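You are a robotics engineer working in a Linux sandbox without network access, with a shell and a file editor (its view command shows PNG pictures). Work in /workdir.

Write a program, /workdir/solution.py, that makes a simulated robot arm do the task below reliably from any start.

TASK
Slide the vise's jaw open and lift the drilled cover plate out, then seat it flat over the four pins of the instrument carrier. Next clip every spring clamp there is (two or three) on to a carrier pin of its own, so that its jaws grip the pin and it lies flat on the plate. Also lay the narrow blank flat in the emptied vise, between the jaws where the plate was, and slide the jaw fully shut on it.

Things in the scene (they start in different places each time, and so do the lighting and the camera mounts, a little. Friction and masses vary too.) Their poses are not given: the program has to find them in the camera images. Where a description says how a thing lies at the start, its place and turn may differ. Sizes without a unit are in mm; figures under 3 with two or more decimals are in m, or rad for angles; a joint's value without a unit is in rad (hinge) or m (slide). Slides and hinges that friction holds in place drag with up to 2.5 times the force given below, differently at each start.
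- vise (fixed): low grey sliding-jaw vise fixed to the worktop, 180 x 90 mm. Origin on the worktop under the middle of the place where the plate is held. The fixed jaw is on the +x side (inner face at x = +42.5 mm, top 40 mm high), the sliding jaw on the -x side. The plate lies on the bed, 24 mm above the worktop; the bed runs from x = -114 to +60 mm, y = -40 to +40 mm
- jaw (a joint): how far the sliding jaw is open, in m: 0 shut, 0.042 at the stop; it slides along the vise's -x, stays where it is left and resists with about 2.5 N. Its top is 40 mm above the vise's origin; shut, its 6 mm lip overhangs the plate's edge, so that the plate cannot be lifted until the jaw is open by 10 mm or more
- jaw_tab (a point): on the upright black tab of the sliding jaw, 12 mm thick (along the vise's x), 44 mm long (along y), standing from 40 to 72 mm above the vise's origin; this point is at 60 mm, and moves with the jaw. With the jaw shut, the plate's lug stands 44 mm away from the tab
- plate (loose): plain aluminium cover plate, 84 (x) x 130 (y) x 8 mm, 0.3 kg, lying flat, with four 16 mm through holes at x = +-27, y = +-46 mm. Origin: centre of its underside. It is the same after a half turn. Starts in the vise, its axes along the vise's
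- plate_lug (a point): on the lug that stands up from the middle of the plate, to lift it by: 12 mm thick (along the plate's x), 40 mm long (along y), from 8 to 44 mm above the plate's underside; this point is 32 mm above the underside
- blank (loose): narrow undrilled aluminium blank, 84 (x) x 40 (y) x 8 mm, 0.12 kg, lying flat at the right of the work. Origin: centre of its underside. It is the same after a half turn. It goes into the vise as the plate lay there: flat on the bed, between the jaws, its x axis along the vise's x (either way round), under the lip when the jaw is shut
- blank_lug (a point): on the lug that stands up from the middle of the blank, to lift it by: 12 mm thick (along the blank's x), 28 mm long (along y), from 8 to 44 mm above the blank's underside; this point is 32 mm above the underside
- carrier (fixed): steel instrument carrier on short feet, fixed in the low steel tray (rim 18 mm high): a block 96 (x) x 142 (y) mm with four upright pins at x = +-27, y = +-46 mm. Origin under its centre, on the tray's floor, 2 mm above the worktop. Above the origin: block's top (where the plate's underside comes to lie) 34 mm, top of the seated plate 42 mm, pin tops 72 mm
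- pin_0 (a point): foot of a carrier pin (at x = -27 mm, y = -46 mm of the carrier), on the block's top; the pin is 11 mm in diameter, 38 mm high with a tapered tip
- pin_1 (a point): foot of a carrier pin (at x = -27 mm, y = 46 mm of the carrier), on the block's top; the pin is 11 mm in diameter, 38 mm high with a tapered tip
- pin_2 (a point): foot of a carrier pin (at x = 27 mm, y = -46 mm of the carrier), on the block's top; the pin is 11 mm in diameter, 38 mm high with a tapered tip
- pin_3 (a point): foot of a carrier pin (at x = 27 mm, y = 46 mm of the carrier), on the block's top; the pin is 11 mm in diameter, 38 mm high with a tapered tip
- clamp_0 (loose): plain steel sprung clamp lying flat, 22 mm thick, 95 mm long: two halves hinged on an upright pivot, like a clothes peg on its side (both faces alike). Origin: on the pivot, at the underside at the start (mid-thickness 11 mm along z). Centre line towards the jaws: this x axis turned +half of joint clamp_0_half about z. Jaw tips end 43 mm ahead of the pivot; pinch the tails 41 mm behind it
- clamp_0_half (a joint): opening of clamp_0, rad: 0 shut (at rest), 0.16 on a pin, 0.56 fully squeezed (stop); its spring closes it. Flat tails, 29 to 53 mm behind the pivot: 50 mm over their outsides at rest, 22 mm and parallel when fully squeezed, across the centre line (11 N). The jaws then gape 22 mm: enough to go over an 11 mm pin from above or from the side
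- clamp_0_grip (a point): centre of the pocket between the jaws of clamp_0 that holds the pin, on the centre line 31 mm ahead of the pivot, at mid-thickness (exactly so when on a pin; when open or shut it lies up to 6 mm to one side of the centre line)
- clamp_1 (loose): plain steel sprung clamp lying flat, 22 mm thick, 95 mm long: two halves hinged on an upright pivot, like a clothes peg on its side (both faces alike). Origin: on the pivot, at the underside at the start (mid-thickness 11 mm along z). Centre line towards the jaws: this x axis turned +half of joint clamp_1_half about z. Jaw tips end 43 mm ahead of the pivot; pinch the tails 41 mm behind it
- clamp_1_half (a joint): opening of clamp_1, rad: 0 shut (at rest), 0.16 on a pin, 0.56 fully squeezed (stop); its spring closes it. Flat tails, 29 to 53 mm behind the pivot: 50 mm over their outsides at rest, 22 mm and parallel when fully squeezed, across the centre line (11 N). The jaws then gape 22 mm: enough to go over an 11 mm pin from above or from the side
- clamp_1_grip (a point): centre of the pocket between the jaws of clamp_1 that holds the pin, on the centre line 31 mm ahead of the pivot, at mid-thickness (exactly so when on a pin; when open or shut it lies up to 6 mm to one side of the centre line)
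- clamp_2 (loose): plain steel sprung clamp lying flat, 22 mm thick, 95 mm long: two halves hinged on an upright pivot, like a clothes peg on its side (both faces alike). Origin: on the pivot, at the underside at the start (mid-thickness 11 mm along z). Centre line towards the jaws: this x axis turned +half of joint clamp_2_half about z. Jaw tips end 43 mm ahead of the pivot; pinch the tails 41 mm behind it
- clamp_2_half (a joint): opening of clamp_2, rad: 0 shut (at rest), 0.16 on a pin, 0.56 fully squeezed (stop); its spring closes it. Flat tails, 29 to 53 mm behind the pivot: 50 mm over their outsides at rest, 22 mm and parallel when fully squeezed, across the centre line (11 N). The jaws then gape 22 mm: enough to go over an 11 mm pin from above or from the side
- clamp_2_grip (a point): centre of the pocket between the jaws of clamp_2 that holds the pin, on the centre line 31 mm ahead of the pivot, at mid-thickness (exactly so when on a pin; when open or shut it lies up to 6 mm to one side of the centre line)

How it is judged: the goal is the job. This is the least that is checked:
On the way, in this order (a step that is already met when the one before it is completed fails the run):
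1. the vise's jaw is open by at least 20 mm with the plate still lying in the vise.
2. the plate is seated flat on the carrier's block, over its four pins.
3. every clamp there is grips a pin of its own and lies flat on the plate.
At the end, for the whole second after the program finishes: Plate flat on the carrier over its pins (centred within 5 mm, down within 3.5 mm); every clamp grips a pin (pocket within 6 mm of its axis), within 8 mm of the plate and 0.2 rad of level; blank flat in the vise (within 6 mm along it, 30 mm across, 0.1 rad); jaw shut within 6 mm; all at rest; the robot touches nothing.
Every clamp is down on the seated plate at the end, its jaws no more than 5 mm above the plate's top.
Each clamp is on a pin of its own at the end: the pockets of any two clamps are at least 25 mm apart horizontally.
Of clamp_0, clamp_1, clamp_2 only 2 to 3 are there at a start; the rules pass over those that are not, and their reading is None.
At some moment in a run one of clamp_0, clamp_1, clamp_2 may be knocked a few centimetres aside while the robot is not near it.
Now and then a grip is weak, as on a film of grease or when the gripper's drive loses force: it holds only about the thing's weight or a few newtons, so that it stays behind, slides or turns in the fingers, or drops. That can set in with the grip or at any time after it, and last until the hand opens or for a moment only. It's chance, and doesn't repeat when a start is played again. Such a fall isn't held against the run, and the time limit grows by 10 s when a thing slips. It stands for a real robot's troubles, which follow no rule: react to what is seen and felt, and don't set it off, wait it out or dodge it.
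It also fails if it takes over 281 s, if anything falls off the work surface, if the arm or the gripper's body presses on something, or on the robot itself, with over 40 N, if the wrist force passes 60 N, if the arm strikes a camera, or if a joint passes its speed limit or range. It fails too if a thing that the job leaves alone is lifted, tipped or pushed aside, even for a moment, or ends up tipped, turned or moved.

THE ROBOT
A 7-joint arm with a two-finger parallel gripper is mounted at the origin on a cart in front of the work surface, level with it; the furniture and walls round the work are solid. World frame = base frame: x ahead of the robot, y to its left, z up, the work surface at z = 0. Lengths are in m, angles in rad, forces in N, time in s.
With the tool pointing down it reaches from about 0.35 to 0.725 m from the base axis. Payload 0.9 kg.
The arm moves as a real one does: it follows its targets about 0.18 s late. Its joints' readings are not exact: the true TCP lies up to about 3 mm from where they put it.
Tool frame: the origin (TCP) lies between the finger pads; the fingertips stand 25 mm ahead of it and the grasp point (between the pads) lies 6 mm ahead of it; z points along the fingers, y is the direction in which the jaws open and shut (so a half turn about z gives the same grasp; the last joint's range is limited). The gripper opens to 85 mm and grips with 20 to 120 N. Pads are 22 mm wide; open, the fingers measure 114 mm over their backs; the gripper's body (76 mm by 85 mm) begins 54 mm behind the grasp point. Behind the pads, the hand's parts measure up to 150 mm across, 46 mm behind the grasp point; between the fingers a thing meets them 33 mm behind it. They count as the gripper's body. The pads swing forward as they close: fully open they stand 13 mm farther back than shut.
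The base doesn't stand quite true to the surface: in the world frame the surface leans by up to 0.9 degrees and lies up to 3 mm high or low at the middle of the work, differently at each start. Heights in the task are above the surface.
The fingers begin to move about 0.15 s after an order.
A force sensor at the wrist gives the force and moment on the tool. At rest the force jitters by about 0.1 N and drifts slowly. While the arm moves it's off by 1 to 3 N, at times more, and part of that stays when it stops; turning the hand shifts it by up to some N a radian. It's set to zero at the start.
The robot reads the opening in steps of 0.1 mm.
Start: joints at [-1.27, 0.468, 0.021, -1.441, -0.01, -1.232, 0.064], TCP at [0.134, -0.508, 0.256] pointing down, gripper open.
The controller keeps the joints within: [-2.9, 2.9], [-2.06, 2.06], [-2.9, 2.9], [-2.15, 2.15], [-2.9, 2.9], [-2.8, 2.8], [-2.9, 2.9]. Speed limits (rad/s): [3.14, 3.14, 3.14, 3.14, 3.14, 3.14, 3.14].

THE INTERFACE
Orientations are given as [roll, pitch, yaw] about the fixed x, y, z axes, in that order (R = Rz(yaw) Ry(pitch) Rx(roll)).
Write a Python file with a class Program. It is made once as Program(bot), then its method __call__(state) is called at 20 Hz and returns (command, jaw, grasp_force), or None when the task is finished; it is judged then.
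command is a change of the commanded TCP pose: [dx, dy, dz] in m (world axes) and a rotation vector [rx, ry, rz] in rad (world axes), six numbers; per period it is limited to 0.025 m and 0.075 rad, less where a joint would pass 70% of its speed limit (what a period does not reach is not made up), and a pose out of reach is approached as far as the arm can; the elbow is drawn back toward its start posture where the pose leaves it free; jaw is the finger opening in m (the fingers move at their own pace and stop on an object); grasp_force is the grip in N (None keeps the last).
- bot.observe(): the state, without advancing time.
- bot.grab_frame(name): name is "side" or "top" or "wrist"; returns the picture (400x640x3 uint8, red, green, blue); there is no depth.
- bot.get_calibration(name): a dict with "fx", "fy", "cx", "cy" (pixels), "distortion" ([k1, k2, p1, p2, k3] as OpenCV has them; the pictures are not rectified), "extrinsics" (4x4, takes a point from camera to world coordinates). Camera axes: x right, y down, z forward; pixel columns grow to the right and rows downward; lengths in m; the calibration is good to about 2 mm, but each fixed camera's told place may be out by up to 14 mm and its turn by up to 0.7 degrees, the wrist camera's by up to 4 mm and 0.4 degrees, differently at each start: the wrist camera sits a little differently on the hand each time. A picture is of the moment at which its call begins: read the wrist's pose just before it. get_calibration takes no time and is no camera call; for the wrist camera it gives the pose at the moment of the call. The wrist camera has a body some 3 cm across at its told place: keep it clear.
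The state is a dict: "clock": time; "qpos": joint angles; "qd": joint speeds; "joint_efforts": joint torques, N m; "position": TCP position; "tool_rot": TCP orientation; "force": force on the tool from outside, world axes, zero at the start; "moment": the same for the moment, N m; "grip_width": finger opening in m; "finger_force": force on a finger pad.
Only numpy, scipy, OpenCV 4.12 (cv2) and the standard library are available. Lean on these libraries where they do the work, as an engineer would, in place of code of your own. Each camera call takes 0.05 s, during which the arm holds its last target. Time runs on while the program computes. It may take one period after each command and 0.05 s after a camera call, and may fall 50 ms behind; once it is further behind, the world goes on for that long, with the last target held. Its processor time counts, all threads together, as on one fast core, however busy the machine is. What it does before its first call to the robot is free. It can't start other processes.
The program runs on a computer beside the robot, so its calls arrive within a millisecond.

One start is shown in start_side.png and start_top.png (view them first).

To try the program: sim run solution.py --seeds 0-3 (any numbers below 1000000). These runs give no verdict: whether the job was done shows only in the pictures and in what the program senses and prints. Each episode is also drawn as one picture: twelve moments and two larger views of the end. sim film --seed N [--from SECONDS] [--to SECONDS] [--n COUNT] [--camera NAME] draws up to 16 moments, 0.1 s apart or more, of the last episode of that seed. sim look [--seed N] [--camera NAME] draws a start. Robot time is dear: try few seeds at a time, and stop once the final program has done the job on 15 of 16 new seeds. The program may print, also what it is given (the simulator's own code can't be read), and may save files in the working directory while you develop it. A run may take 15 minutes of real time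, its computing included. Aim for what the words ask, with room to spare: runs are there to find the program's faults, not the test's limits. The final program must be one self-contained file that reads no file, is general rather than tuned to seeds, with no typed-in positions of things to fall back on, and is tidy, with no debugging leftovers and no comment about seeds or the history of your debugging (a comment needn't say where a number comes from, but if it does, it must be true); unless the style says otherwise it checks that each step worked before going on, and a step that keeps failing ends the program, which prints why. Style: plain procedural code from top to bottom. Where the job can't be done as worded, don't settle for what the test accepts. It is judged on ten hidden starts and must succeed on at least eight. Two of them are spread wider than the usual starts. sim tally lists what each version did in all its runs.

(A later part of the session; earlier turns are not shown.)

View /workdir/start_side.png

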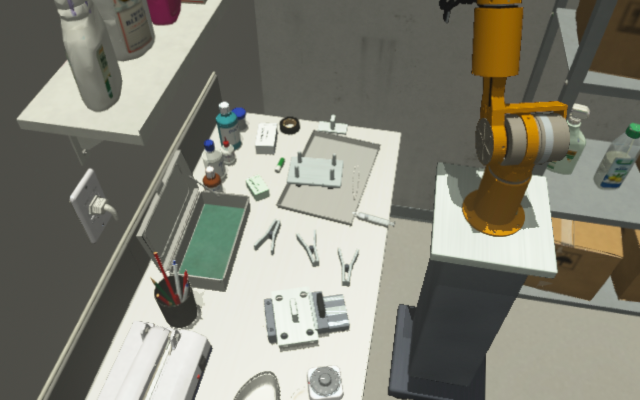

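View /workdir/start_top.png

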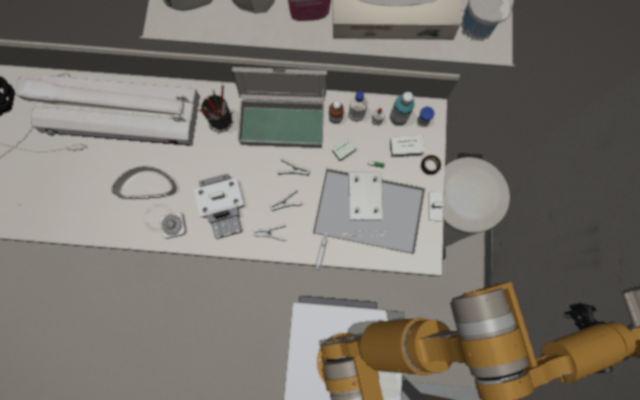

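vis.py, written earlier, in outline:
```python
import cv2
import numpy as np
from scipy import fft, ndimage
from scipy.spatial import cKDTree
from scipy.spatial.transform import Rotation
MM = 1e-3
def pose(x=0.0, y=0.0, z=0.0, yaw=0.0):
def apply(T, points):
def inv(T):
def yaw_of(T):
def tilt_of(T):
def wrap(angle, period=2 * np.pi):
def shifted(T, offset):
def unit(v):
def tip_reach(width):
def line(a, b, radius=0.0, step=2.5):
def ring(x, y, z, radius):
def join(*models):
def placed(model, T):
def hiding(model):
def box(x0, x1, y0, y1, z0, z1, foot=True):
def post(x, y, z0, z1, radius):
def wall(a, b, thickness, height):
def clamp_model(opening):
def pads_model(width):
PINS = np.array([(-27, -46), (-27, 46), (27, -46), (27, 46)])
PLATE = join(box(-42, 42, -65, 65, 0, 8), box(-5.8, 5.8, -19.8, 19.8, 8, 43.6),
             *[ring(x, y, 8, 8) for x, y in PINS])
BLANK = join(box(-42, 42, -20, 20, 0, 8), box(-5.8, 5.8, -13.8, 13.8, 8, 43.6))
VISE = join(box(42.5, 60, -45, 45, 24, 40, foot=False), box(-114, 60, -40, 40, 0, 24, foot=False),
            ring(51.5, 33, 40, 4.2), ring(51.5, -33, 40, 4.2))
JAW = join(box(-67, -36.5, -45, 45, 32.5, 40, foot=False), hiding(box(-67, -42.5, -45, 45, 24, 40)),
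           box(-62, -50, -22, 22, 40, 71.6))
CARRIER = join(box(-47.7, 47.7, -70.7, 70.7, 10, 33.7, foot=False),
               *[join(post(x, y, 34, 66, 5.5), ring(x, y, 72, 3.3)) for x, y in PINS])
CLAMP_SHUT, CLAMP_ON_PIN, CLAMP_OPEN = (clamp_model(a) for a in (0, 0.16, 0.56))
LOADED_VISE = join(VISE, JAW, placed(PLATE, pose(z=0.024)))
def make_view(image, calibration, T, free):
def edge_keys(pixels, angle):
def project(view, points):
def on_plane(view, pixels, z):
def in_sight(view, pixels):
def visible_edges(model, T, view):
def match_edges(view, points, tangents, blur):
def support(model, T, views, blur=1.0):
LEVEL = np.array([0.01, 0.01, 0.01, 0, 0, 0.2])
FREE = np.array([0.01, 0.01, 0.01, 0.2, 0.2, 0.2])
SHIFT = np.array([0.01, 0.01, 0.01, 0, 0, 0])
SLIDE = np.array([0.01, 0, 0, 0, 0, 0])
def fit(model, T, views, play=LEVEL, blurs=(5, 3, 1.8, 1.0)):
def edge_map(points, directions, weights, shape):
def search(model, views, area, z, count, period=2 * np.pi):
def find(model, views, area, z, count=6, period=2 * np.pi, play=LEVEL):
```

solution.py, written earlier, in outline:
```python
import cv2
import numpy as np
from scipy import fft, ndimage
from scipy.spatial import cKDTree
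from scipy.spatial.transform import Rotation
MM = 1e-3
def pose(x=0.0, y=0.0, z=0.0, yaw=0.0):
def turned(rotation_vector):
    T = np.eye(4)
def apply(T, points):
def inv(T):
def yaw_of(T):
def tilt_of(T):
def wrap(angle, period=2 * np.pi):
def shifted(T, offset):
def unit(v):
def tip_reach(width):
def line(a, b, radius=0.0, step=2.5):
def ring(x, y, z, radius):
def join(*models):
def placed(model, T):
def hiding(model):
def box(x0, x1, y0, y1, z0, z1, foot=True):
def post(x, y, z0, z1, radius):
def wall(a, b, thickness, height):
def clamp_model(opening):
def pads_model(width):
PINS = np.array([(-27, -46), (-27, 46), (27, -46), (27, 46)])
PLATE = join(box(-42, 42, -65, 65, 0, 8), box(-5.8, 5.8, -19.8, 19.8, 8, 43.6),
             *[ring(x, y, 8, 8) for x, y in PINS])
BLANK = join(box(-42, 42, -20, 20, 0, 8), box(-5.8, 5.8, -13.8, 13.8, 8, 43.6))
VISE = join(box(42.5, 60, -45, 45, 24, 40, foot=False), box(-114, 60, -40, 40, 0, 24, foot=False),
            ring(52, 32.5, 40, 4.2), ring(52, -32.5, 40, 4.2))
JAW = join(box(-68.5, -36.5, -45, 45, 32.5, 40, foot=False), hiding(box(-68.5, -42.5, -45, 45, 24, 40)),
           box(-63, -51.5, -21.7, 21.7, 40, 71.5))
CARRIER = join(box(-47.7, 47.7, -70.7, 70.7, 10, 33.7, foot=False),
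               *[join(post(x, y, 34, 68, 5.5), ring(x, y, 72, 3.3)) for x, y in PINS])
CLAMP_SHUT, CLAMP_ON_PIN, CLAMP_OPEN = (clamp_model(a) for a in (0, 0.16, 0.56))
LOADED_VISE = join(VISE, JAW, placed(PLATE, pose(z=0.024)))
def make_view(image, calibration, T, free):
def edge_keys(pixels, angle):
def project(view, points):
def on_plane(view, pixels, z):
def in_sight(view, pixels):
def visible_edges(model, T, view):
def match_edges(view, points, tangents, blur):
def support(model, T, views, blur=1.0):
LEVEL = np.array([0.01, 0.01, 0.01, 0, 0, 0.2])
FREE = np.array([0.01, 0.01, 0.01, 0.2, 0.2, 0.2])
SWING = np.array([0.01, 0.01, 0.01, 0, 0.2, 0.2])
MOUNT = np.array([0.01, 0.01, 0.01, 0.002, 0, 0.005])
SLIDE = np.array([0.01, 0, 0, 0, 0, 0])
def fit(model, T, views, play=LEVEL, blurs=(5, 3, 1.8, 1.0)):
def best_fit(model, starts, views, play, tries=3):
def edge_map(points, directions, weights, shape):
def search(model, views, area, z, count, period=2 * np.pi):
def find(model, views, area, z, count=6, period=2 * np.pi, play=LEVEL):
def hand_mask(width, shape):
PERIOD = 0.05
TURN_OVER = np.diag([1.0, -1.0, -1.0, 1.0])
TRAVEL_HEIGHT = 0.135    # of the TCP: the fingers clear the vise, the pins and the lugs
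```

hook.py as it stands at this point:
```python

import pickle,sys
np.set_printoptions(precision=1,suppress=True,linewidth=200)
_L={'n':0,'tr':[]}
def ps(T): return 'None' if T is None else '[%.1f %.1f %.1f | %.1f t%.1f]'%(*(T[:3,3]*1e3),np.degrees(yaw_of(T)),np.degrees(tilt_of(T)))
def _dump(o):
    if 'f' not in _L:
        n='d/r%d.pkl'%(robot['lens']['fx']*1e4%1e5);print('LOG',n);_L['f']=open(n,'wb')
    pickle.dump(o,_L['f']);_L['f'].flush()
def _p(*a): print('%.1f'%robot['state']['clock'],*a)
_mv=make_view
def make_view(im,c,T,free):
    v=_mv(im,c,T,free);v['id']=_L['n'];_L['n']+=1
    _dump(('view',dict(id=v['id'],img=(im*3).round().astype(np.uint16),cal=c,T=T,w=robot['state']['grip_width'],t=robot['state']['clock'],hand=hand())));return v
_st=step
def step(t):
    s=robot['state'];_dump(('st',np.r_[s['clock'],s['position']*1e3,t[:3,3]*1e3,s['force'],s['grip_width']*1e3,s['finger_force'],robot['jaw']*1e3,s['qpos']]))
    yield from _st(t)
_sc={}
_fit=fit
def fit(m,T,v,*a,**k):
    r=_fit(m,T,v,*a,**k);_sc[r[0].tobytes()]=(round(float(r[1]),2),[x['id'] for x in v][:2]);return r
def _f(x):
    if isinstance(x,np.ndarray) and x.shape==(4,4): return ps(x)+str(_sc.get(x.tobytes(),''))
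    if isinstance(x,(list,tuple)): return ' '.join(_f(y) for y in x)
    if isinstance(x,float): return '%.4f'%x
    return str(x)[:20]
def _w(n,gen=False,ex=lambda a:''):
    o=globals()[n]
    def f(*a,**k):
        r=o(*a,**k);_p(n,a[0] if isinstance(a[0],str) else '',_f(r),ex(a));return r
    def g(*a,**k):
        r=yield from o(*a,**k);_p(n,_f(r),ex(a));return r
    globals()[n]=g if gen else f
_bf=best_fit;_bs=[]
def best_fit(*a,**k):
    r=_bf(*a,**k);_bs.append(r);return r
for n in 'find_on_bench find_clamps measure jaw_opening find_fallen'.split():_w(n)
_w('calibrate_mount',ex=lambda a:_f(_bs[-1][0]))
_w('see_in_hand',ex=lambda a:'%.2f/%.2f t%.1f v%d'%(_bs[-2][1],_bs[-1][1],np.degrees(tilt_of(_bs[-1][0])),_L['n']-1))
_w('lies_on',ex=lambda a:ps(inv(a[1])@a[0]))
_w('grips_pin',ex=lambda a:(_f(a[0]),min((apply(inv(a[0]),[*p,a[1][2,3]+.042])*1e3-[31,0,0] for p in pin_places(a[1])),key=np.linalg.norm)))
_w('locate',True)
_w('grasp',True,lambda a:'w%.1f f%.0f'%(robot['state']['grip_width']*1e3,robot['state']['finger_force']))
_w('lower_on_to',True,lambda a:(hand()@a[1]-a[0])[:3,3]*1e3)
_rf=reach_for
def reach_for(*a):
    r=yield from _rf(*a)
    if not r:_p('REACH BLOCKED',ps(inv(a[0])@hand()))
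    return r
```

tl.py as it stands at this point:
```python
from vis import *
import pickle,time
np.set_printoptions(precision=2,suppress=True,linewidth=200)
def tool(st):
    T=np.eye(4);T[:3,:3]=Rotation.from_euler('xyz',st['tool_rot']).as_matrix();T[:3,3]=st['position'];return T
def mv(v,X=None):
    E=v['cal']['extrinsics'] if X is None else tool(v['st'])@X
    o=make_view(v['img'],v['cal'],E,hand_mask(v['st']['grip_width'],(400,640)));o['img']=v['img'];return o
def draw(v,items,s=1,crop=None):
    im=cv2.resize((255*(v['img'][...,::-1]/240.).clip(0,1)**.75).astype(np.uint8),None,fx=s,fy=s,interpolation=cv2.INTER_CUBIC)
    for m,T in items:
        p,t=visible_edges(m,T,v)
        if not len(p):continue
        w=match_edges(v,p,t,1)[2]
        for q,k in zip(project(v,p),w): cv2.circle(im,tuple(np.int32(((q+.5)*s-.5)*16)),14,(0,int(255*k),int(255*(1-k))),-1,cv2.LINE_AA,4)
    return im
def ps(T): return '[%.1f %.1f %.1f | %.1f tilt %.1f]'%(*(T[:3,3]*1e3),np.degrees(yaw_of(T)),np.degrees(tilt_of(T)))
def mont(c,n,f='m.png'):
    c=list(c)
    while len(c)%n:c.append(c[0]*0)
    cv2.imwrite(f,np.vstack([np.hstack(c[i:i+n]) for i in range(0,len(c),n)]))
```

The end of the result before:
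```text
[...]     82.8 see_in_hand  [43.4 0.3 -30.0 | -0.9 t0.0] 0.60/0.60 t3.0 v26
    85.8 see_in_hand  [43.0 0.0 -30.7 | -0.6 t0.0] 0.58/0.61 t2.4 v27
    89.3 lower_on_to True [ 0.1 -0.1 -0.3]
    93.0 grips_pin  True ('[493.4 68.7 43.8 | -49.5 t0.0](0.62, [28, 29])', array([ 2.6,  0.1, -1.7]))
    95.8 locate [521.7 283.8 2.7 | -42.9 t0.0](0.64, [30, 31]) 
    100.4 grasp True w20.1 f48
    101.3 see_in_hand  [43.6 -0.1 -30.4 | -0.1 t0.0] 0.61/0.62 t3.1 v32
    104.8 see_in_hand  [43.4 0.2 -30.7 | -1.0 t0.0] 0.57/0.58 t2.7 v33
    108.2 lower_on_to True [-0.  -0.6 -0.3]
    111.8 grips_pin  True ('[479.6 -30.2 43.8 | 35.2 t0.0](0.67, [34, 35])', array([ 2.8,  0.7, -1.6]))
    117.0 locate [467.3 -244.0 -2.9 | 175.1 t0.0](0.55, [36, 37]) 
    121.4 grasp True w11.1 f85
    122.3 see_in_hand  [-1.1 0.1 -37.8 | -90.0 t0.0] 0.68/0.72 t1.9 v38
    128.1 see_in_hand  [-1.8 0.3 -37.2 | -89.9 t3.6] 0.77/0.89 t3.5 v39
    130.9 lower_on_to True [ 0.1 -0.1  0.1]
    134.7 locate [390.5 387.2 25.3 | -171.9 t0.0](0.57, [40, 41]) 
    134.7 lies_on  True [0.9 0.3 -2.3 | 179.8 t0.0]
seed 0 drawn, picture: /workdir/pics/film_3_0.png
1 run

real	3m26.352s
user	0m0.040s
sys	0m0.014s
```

```bash
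cd /workdir; sed -i 's/^from vis import/from solution import/' tl.py; cat >> tl.py <<'E'
import glob
def load(n):
    V={};S=[]
    for fn in sorted(glob.glob('d/r%s*.pkl'%n)):
      f=open(fn,'rb')
      while True:
        try:k,o=pickle.load(f)
        except Exception:break
        if k=='st':S.append(o)
        else:V[o['id']]=o
    return V,np.array(S)
def gv(o):
    im=o['img']/3.;v=make_view(im,o['cal'],o['T'],hand_mask(o['w'],(400,640)));v['img']=im;v['hand']=o['hand'];return v
P=lambda x,y,z,a:pose(x*MM,y*MM,z*MM,np.radians(a))
def tr(S,a,b,k=1):
    for r in S[(S[:,0]>=a)&(S[:,0]<=b)][::k]:print('%.2f'%r[0],r[1:4].round(1),(r[4:7]-r[1:4]).round(1),r[7:10].round(1),r[10:13].round(1))
E
python3 - <<'E'
s=open('hook.py').read()
s=s.replace("print('LOG',n);","print('LOG',n);_L['b']=n[:-4];").replace("    pickle.dump(o,_L['f'])","    if o[0]=='view': return pickle.dump(o,open(_L['b']+'_%03d.pkl'%o[1]['id'],'wb'))\n    pickle.dump(o,_L['f'])")
open('hook.py','w').write(s)
from tl import *
V,S=load(95346)
tr(S,30,35,3);print();tr(S,49.1,50.8,2);print();tr(S,61.5,63.4,3);print();tr(S,68.8,71,2)
f=np.linalg.norm(S[:,7:10],axis=1);print(S[f>12,0])
g=lambda i:gv(V[i])
mont([draw(g(15),[(PLATE,V[15]['hand']@P(.5,-.1,-37.7,-90))],1.5),draw(g(21),[(CLAMP_OPEN,V[21]['hand']@P(44.7,.1,-31.2,-.8))],1.5),draw(g(34),[(CLAMP_ON_PIN,P(479.6,-30.2,43.8,35.2))],1.5),draw(g(35),[],1.5),draw(g(39),[],1.5),draw(g(41),[(BLANK,P(390.5,387.2,25.3,-171.9))],1.5)],2)
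E
df -h . | tail -1
```

View /workdir/m.png

View /workdir/pics/film_3_0.png

```text
30.03 [337.2 379.8 102.5] [-0.9 -0.8 -8.8] [-0.8 -3.6  0. ] [34.  0. 34.]
30.18 [336.7 379.1  96.9] [-0.4 -0.2 -8.5] [-0.6 -3.6  0.8] [34.  0. 34.]
30.33 [336.6 378.9  91.6] [-0.2  0.1 -8.4] [-0.9 -3.3  0.3] [34.  0. 34.]
30.48 [336.5 378.8  86.3] [-0.1  0.2 -8.3] [-0.9 -3.2  0.2] [34.  0. 34.]
30.63 [336.4 378.8  81.1] [-0.1  0.2 -6.5] [-1.4 -3.6 -0.2] [34.  0. 34.]
30.78 [336.3 378.6  76.7] [ 0.1  0.4 -2.1] [-1.1 -2.7 -0.1] [34.  0. 34.]
30.93 [336.3 378.6  75.4] [ 0.1  0.4 -0.8] [-0.9 -3.3  0.4] [34.   0.  28.4]
31.08 [336.2 378.4  75.1] [ 0.2  0.6 -0.5] [-0.8 -3.3  0.2] [31.4  0.  19.9]
31.23 [335.9 378.1  74.9] [ 0.4  0.9 -0.3] [-0.6 -3.   0.2] [22.8  0.  11.3]
31.38 [335.7 377.8  74.6] [ 0.7  1.1 -0.1] [-0.8 -3.2  0.2] [14.3  0.   2.8]
31.53 [336.2 377.9  74.8] [ 0.2  1.1 -0.2] [-0.6 -4.4  0.8] [11.3 39.   0. ]
31.68 [336.2 377.9  74.8] [ 0.2  1.1 -0.2] [-1.5 -5.7  1.5] [11.3 39.1  0. ]
31.83 [336.2 377.9  74.8] [-2.8  0.6 -0.2] [ 0.  -5.7 -0.8] [11.3 38.9  0. ]
31.98 [336.2 378.   74.9] [-5.6  0.1 -0.7] [  5.5  -6.6 -11.1] [11.3 38.9  0. ]
32.13 [335.5 377.9  74.7] [-7.9 -0.3 -0.6] [ 5.6 -8.1  6.9] [11.3 41.5  0. ]
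32.28 [333.4 377.6  74.7] [-8.7 -0.5 -0.5] [ 6.  -8.4  6.7] [11.3 41.5  0. ]
32.43 [330.4 377.1  74.7] [-8.6 -0.5 -0.3] [ 5.6 -8.5  6.4] [11.3 41.3  0. ]
32.58 [327.3 376.6  74.7] [-8.5 -0.5 -0.3] [ 5.7 -8.   5.5] [11.3 41.2  0. ]
32.73 [324.3 376.1  74.7] [-8.4 -0.5 -0.2] [ 5.8 -7.9  5. ] [11.3 41.1  0. ]
32.88 [321.3 375.6  74.7] [-8.3 -0.5 -0.2] [ 5.9 -8.3  4.3] [11.3 41.1  0. ]
33.03 [318.3 375.2  74.7] [-8.2 -0.5 -0.1] [ 5.5 -7.9  4.3] [11.3 41.   0. ]
33.18 [315.3 374.7  74.7] [-8.2 -0.4 -0.1] [ 6.2 -7.7  4.6] [11.3 41.   0. ]
33.33 [312.4 374.3  74.7] [-8.2 -0.4 -0.1] [ 5.9 -8.1  4.3] [11.3 41.   0. ]
33.48 [309.4 373.8  74.7] [-6.2 -0.1 -0.1] [ 5.9 -7.6  4.2] [11.3 41.   0. ]
33.63 [307.4 373.5  74.7] [-4.2  0.2 -0.1] [ 5.8 -8.1  3.9] [11.3 41.   0. ]
33.78 [307.  373.4  74.7] [-3.8  0.3 -0.1] [ 5.7 -8.2  3.8] [11.3 41.  19.8]
33.93 [304.8 374.1  74.3] [-1.6 -0.5  0.4] [-0.3 -4.   0.5] [16.8  0.  28.3]
34.08 [303.4 373.8  74.3] [-0.2 -0.1  0.3] [-0.7 -3.4  0.4] [25.4  0.  34. ]
34.23 [302.9 374.   74.8] [ 0.2 -0.3 -0.2] [-0.7 -3.4  0. ] [33.8  0.  34. ]
34.38 [302.5 374.2  74.9] [ 0.5 -0.4  0.8] [-0.9 -3.3  0.2] [34.  0. 34.]
34.53 [302.9 374.   75.7] [ 0.1 -0.3 14.6] [-1.  -2.9 -0.2] [34.  0. 34.]
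34.68 [301.6 371.8  83.8] [ 1.4  2.  26. ] [-1.1 -3.6 -0.3] [34.  0. 34.]
34.83 [302.6 373.2 101.5] [ 0.5  0.6 18. ] [-0.4 -2.   0.7] [34.  0. 34.]
34.98 [303.  374.  115.5] [ 0.1 -0.2 11.8] [-1.1 -3.8 -0.4] [34.  0. 70.]

49.14 [465.2  23.6  83.5] [-0.   0.3 -4.9] [-2.2 -0.2 -2.4] [11.  77.8  0. ]
49.24 [465.2  23.6  81.6] [-0.   0.3 -4.9] [-2.  -0.2 -2.7] [11.  77.8  0. ]
49.34 [465.2  23.6  79.6] [-0.   0.3 -4.9] [-1.8 -0.2 -2.2] [11.  77.8  0. ]
49.44 [465.2  23.6  77.7] [-0.   0.3 -4.9] [-1.6 -0.9 -2.4] [11.  77.8  0. ]
49.54 [465.2  23.6  75.7] [-0.   0.3 -4.9] [-1.8 -0.7 -2.4] [11.  77.8  0. ]
49.64 [465.4  23.5  73.9] [-0.2  0.4 -0. ] [-2.5 -1.7  7.1] [11.  79.3  0. ]
49.74 [465.3  23.3  73.7] [-0.2  0.5  0.2] [-7.8 -0.4 20.8] [11. 81.  0.]
49.84 [465.3  23.3  73.7] [-0.2  0.6  0.2] [-8.3 -0.1 22.2] [11.  81.4  0. ]
49.94 [465.3  23.4  73.7] [-0.2  0.5  0.2] [-7.3 -0.3 18.6] [11.  80.9 16.7]
50.04 [465.3  23.4  73.8] [-0.2  0.5  0.2] [-6.8 -0.4 17.4] [11.  80.7 22.5]
50.14 [465.1  23.5  73.3] [0.2 0.4 0.1] [-1.7 -0.4  0.4] [16.6  0.  28.2]
50.24 [464.9  23.5  73. ] [ 0.6  0.4 -0.2] [-1.8 -0.6  0.1] [22.3  0.  34. ]
50.34 [465.1  23.5  72.8] [ 0.6  0.4 -0.6] [-1.7 -0.6  0.1] [28.1  0.  34. ]
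50.44 [465.3  23.5  72.6] [ 0.6  0.4 -1. ] [-1.6 -0.5  0. ] [33.8  0.  34. ]
50.54 [465.6  23.5  72.4] [ 0.5  0.3 -1.5] [-1.9 -0.6 -0. ] [34.  0. 34.]
50.64 [465.9  23.6  72.2] [0.2 0.3 3.4] [-1.9 -0.5 -0.1] [34.  0. 34.]
50.74 [466.1  23.5  72.4] [-0.1  0.3 14.4] [-1.6 -0.3  0. ] [34.  0. 34.]

61.52 [443.2 137.3  40.4] [-0.1  0.2 -8.3] [-1.7 -3.   0.4] [61.  0. 61.]
61.67 [443.1 137.3  35.1] [-0.1  0.3 -4.8] [-1.5 -2.7 -0.3] [61.  0. 61.]
61.82 [442.9 137.2  31.8] [ 0.1  0.3 -1.4] [-1.6 -2.8  0. ] [61.  0. 61.]
61.97 [442.9 137.2  31.1] [ 0.2  0.4 -0.7] [-1.4 -2.6  0.1] [61.   0.  52.2]
62.12 [442.7 137.1  30.9] [ 0.4  0.5 -0.5] [-1.3 -2.7  0.2] [55.3  0.  43.5]
62.27 [442.7 136.6  31. ] [ 0.4  0.9 -0.6] [-1.4 -2.3 10.2] [46.8  7.  34.8]
62.42 [442.7 136.2  31.1] [ 0.4  1.3 -0.5] [-0.6 -2.9  7.9] [38.   6.  26.1]
62.57 [443.  136.   31.3] [ 0.1  1.5 -0.4] [-1.7 -4.2 11.5] [29.4  9.9 17.4]
62.72 [443.2 136.1  31.6] [-0.2  1.4 -0.3] [-2.5 -4.2 14.2] [20.9 28.8  8.7]
62.87 [443.3 136.1  31.7] [-0.3  1.3 -0. ] [-1.7 -4.4 11.2] [20.1 49.2  0. ]
63.02 [443.3 136.1  31.7] [-0.2  1.3 -0. ] [-0.  -4.2  4.7] [20.1 48.9  0. ]
63.17 [442.8 136.4  31.8] [0.2 1.  1.3] [-0.5 -3.6  2.3] [20.1 48.7  0. ]
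63.32 [441.8 136.9  31.9] [ 1.3  0.5 16.4] [-1.1 -2.7 -0.4] [20.1 48.8  0. ]

68.80 [362.9  13.3  81. ] [-0.   0.3 -4.9] [-1.9 -1.8 -0.4] [20.  48.8  0. ]
68.90 [362.9  13.3  79. ] [-0.   0.3 -4.9] [-2.4 -1.7 -0.6] [20.  48.8  0. ]
69.00 [362.9  13.3  77.1] [-0.   0.3 -4.9] [-2.2 -1.4 -0.4] [20.  48.8  0. ]
69.10 [362.9  13.3  75.1] [-0.   0.3 -4.9] [-2.2 -1.8 -0.2] [20.  48.8  0. ]
69.20 [362.8  13.1  73.4] [ 0.   0.4 -0. ] [-5.8 -2.3 13.5] [20.1 49.9  0. ]
69.30 [362.6  12.9  72.5] [0.2 0.7 0.9] [-5.8 -3.7 12.3] [20.1 50.   0. ]
69.40 [362.6  12.9  72.5] [0.2 0.7 0.9] [-6.  -3.7 12.4] [20.1 50.   0. ]
69.50 [362.6  12.9  72.5] [0.2 0.7 0.9] [-5.  -3.7 12.2] [20.1 50.  25.7]
69.60 [362.6  12.9  72.5] [0.3 0.7 0.9] [-4.3 -3.6 12. ] [20.1 50.  31.4]
69.70 [362.6  13.   72.5] [0.4 0.6 0.8] [-1.7 -1.6  0.3] [25.6  8.  37. ]
69.80 [362.1  13.   72.5] [0.9 0.6 0.5] [-2.  -1.9 -0.3] [31.2  7.  42.6]
69.90 [362.   13.1  72.5] [1.1 0.6 0.2] [-1.7 -1.9 -0.2] [36.9  5.9 48.2]
70.00 [362.2  13.5  72.5] [ 1.   0.3 -0.1] [-0.  -0.6 -0.2] [42.5  2.1 51. ]
70.10 [362.1  13.4  72.6] [ 1.2  0.4 -0.4] [-1.9 -1.8  0. ] [48.1  0.  51. ]
70.20 [362.1  13.4  72.6] [ 1.3  0.5 -0.6] [-2.  -1.9  0.1] [51.  0. 51.]
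70.30 [362.4  13.5  72.7] [1.  0.3 0.4] [-2.1 -1.9  0.1] [51.  0. 51.]
70.40 [362.8  13.6  72.8] [0.6 0.3 8.8] [-2.2 -1.7  0.1] [51.  0. 51.]
70.50 [363.   13.9  74.5] [ 0.5 -0.1 19.8] [-2.1 -1.1 -0.4] [51.  0. 51.]
70.60 [362.8  13.9  81.8] [ 0.6 -0.  25.4] [-1.3 -2.3  0.1] [51.  0. 51.]
70.70 [363.4  13.8  93. ] [ 0.   0.  22.6] [-2.6 -1.3 -0.3] [51.  0. 51.]
70.80 [363.8  14.  104.4] [-0.4 -0.1 13.5] [-2.5 -2.   0.4] [51.  0. 70.]
70.90 [364.   14.  112.5] [-0.6 -0.1 11.5] [-1.2 -1.7 -0.2] [51.  0. 70.]
71.00 [363.5  13.9 117.6] [-0.1 -0.  13.8] [-2.8 -2.3 -0.5] [56.9  0.  70. ]
[ 31.98  32.13  32.18  32.23  32.28  32.33  32.38  41.13  41.18  41.23  41.28  41.33  41.38  41.43  41.48  49.69  49.74  49.79  49.84  49.89  49.94  49.99  50.04  62.32  62.37  62.47  62.52  62.57
  62.62  62.72  62.77  62.82  62.87  69.2   69.25  69.3   69.35  69.4   69.45  69.5   69.55  69.6   81.2   81.25  81.3   81.35  81.45  81.5   81.55  81.6   81.65  81.7   89.05  89.1   89.15  89.2
  89.25  89.3   89.35  89.4   89.45  99.53  99.58  99.62  99.67  99.78  99.83  99.92  99.97 100.03 100.08 100.12 100.17 100.22 100.28 107.98 108.03 121.06 121.11 121.16 121.21 121.26 121.31 121.36
 130.69 130.74 130.79]
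/dev/vda        252G  1.8G   80G   3% /
```

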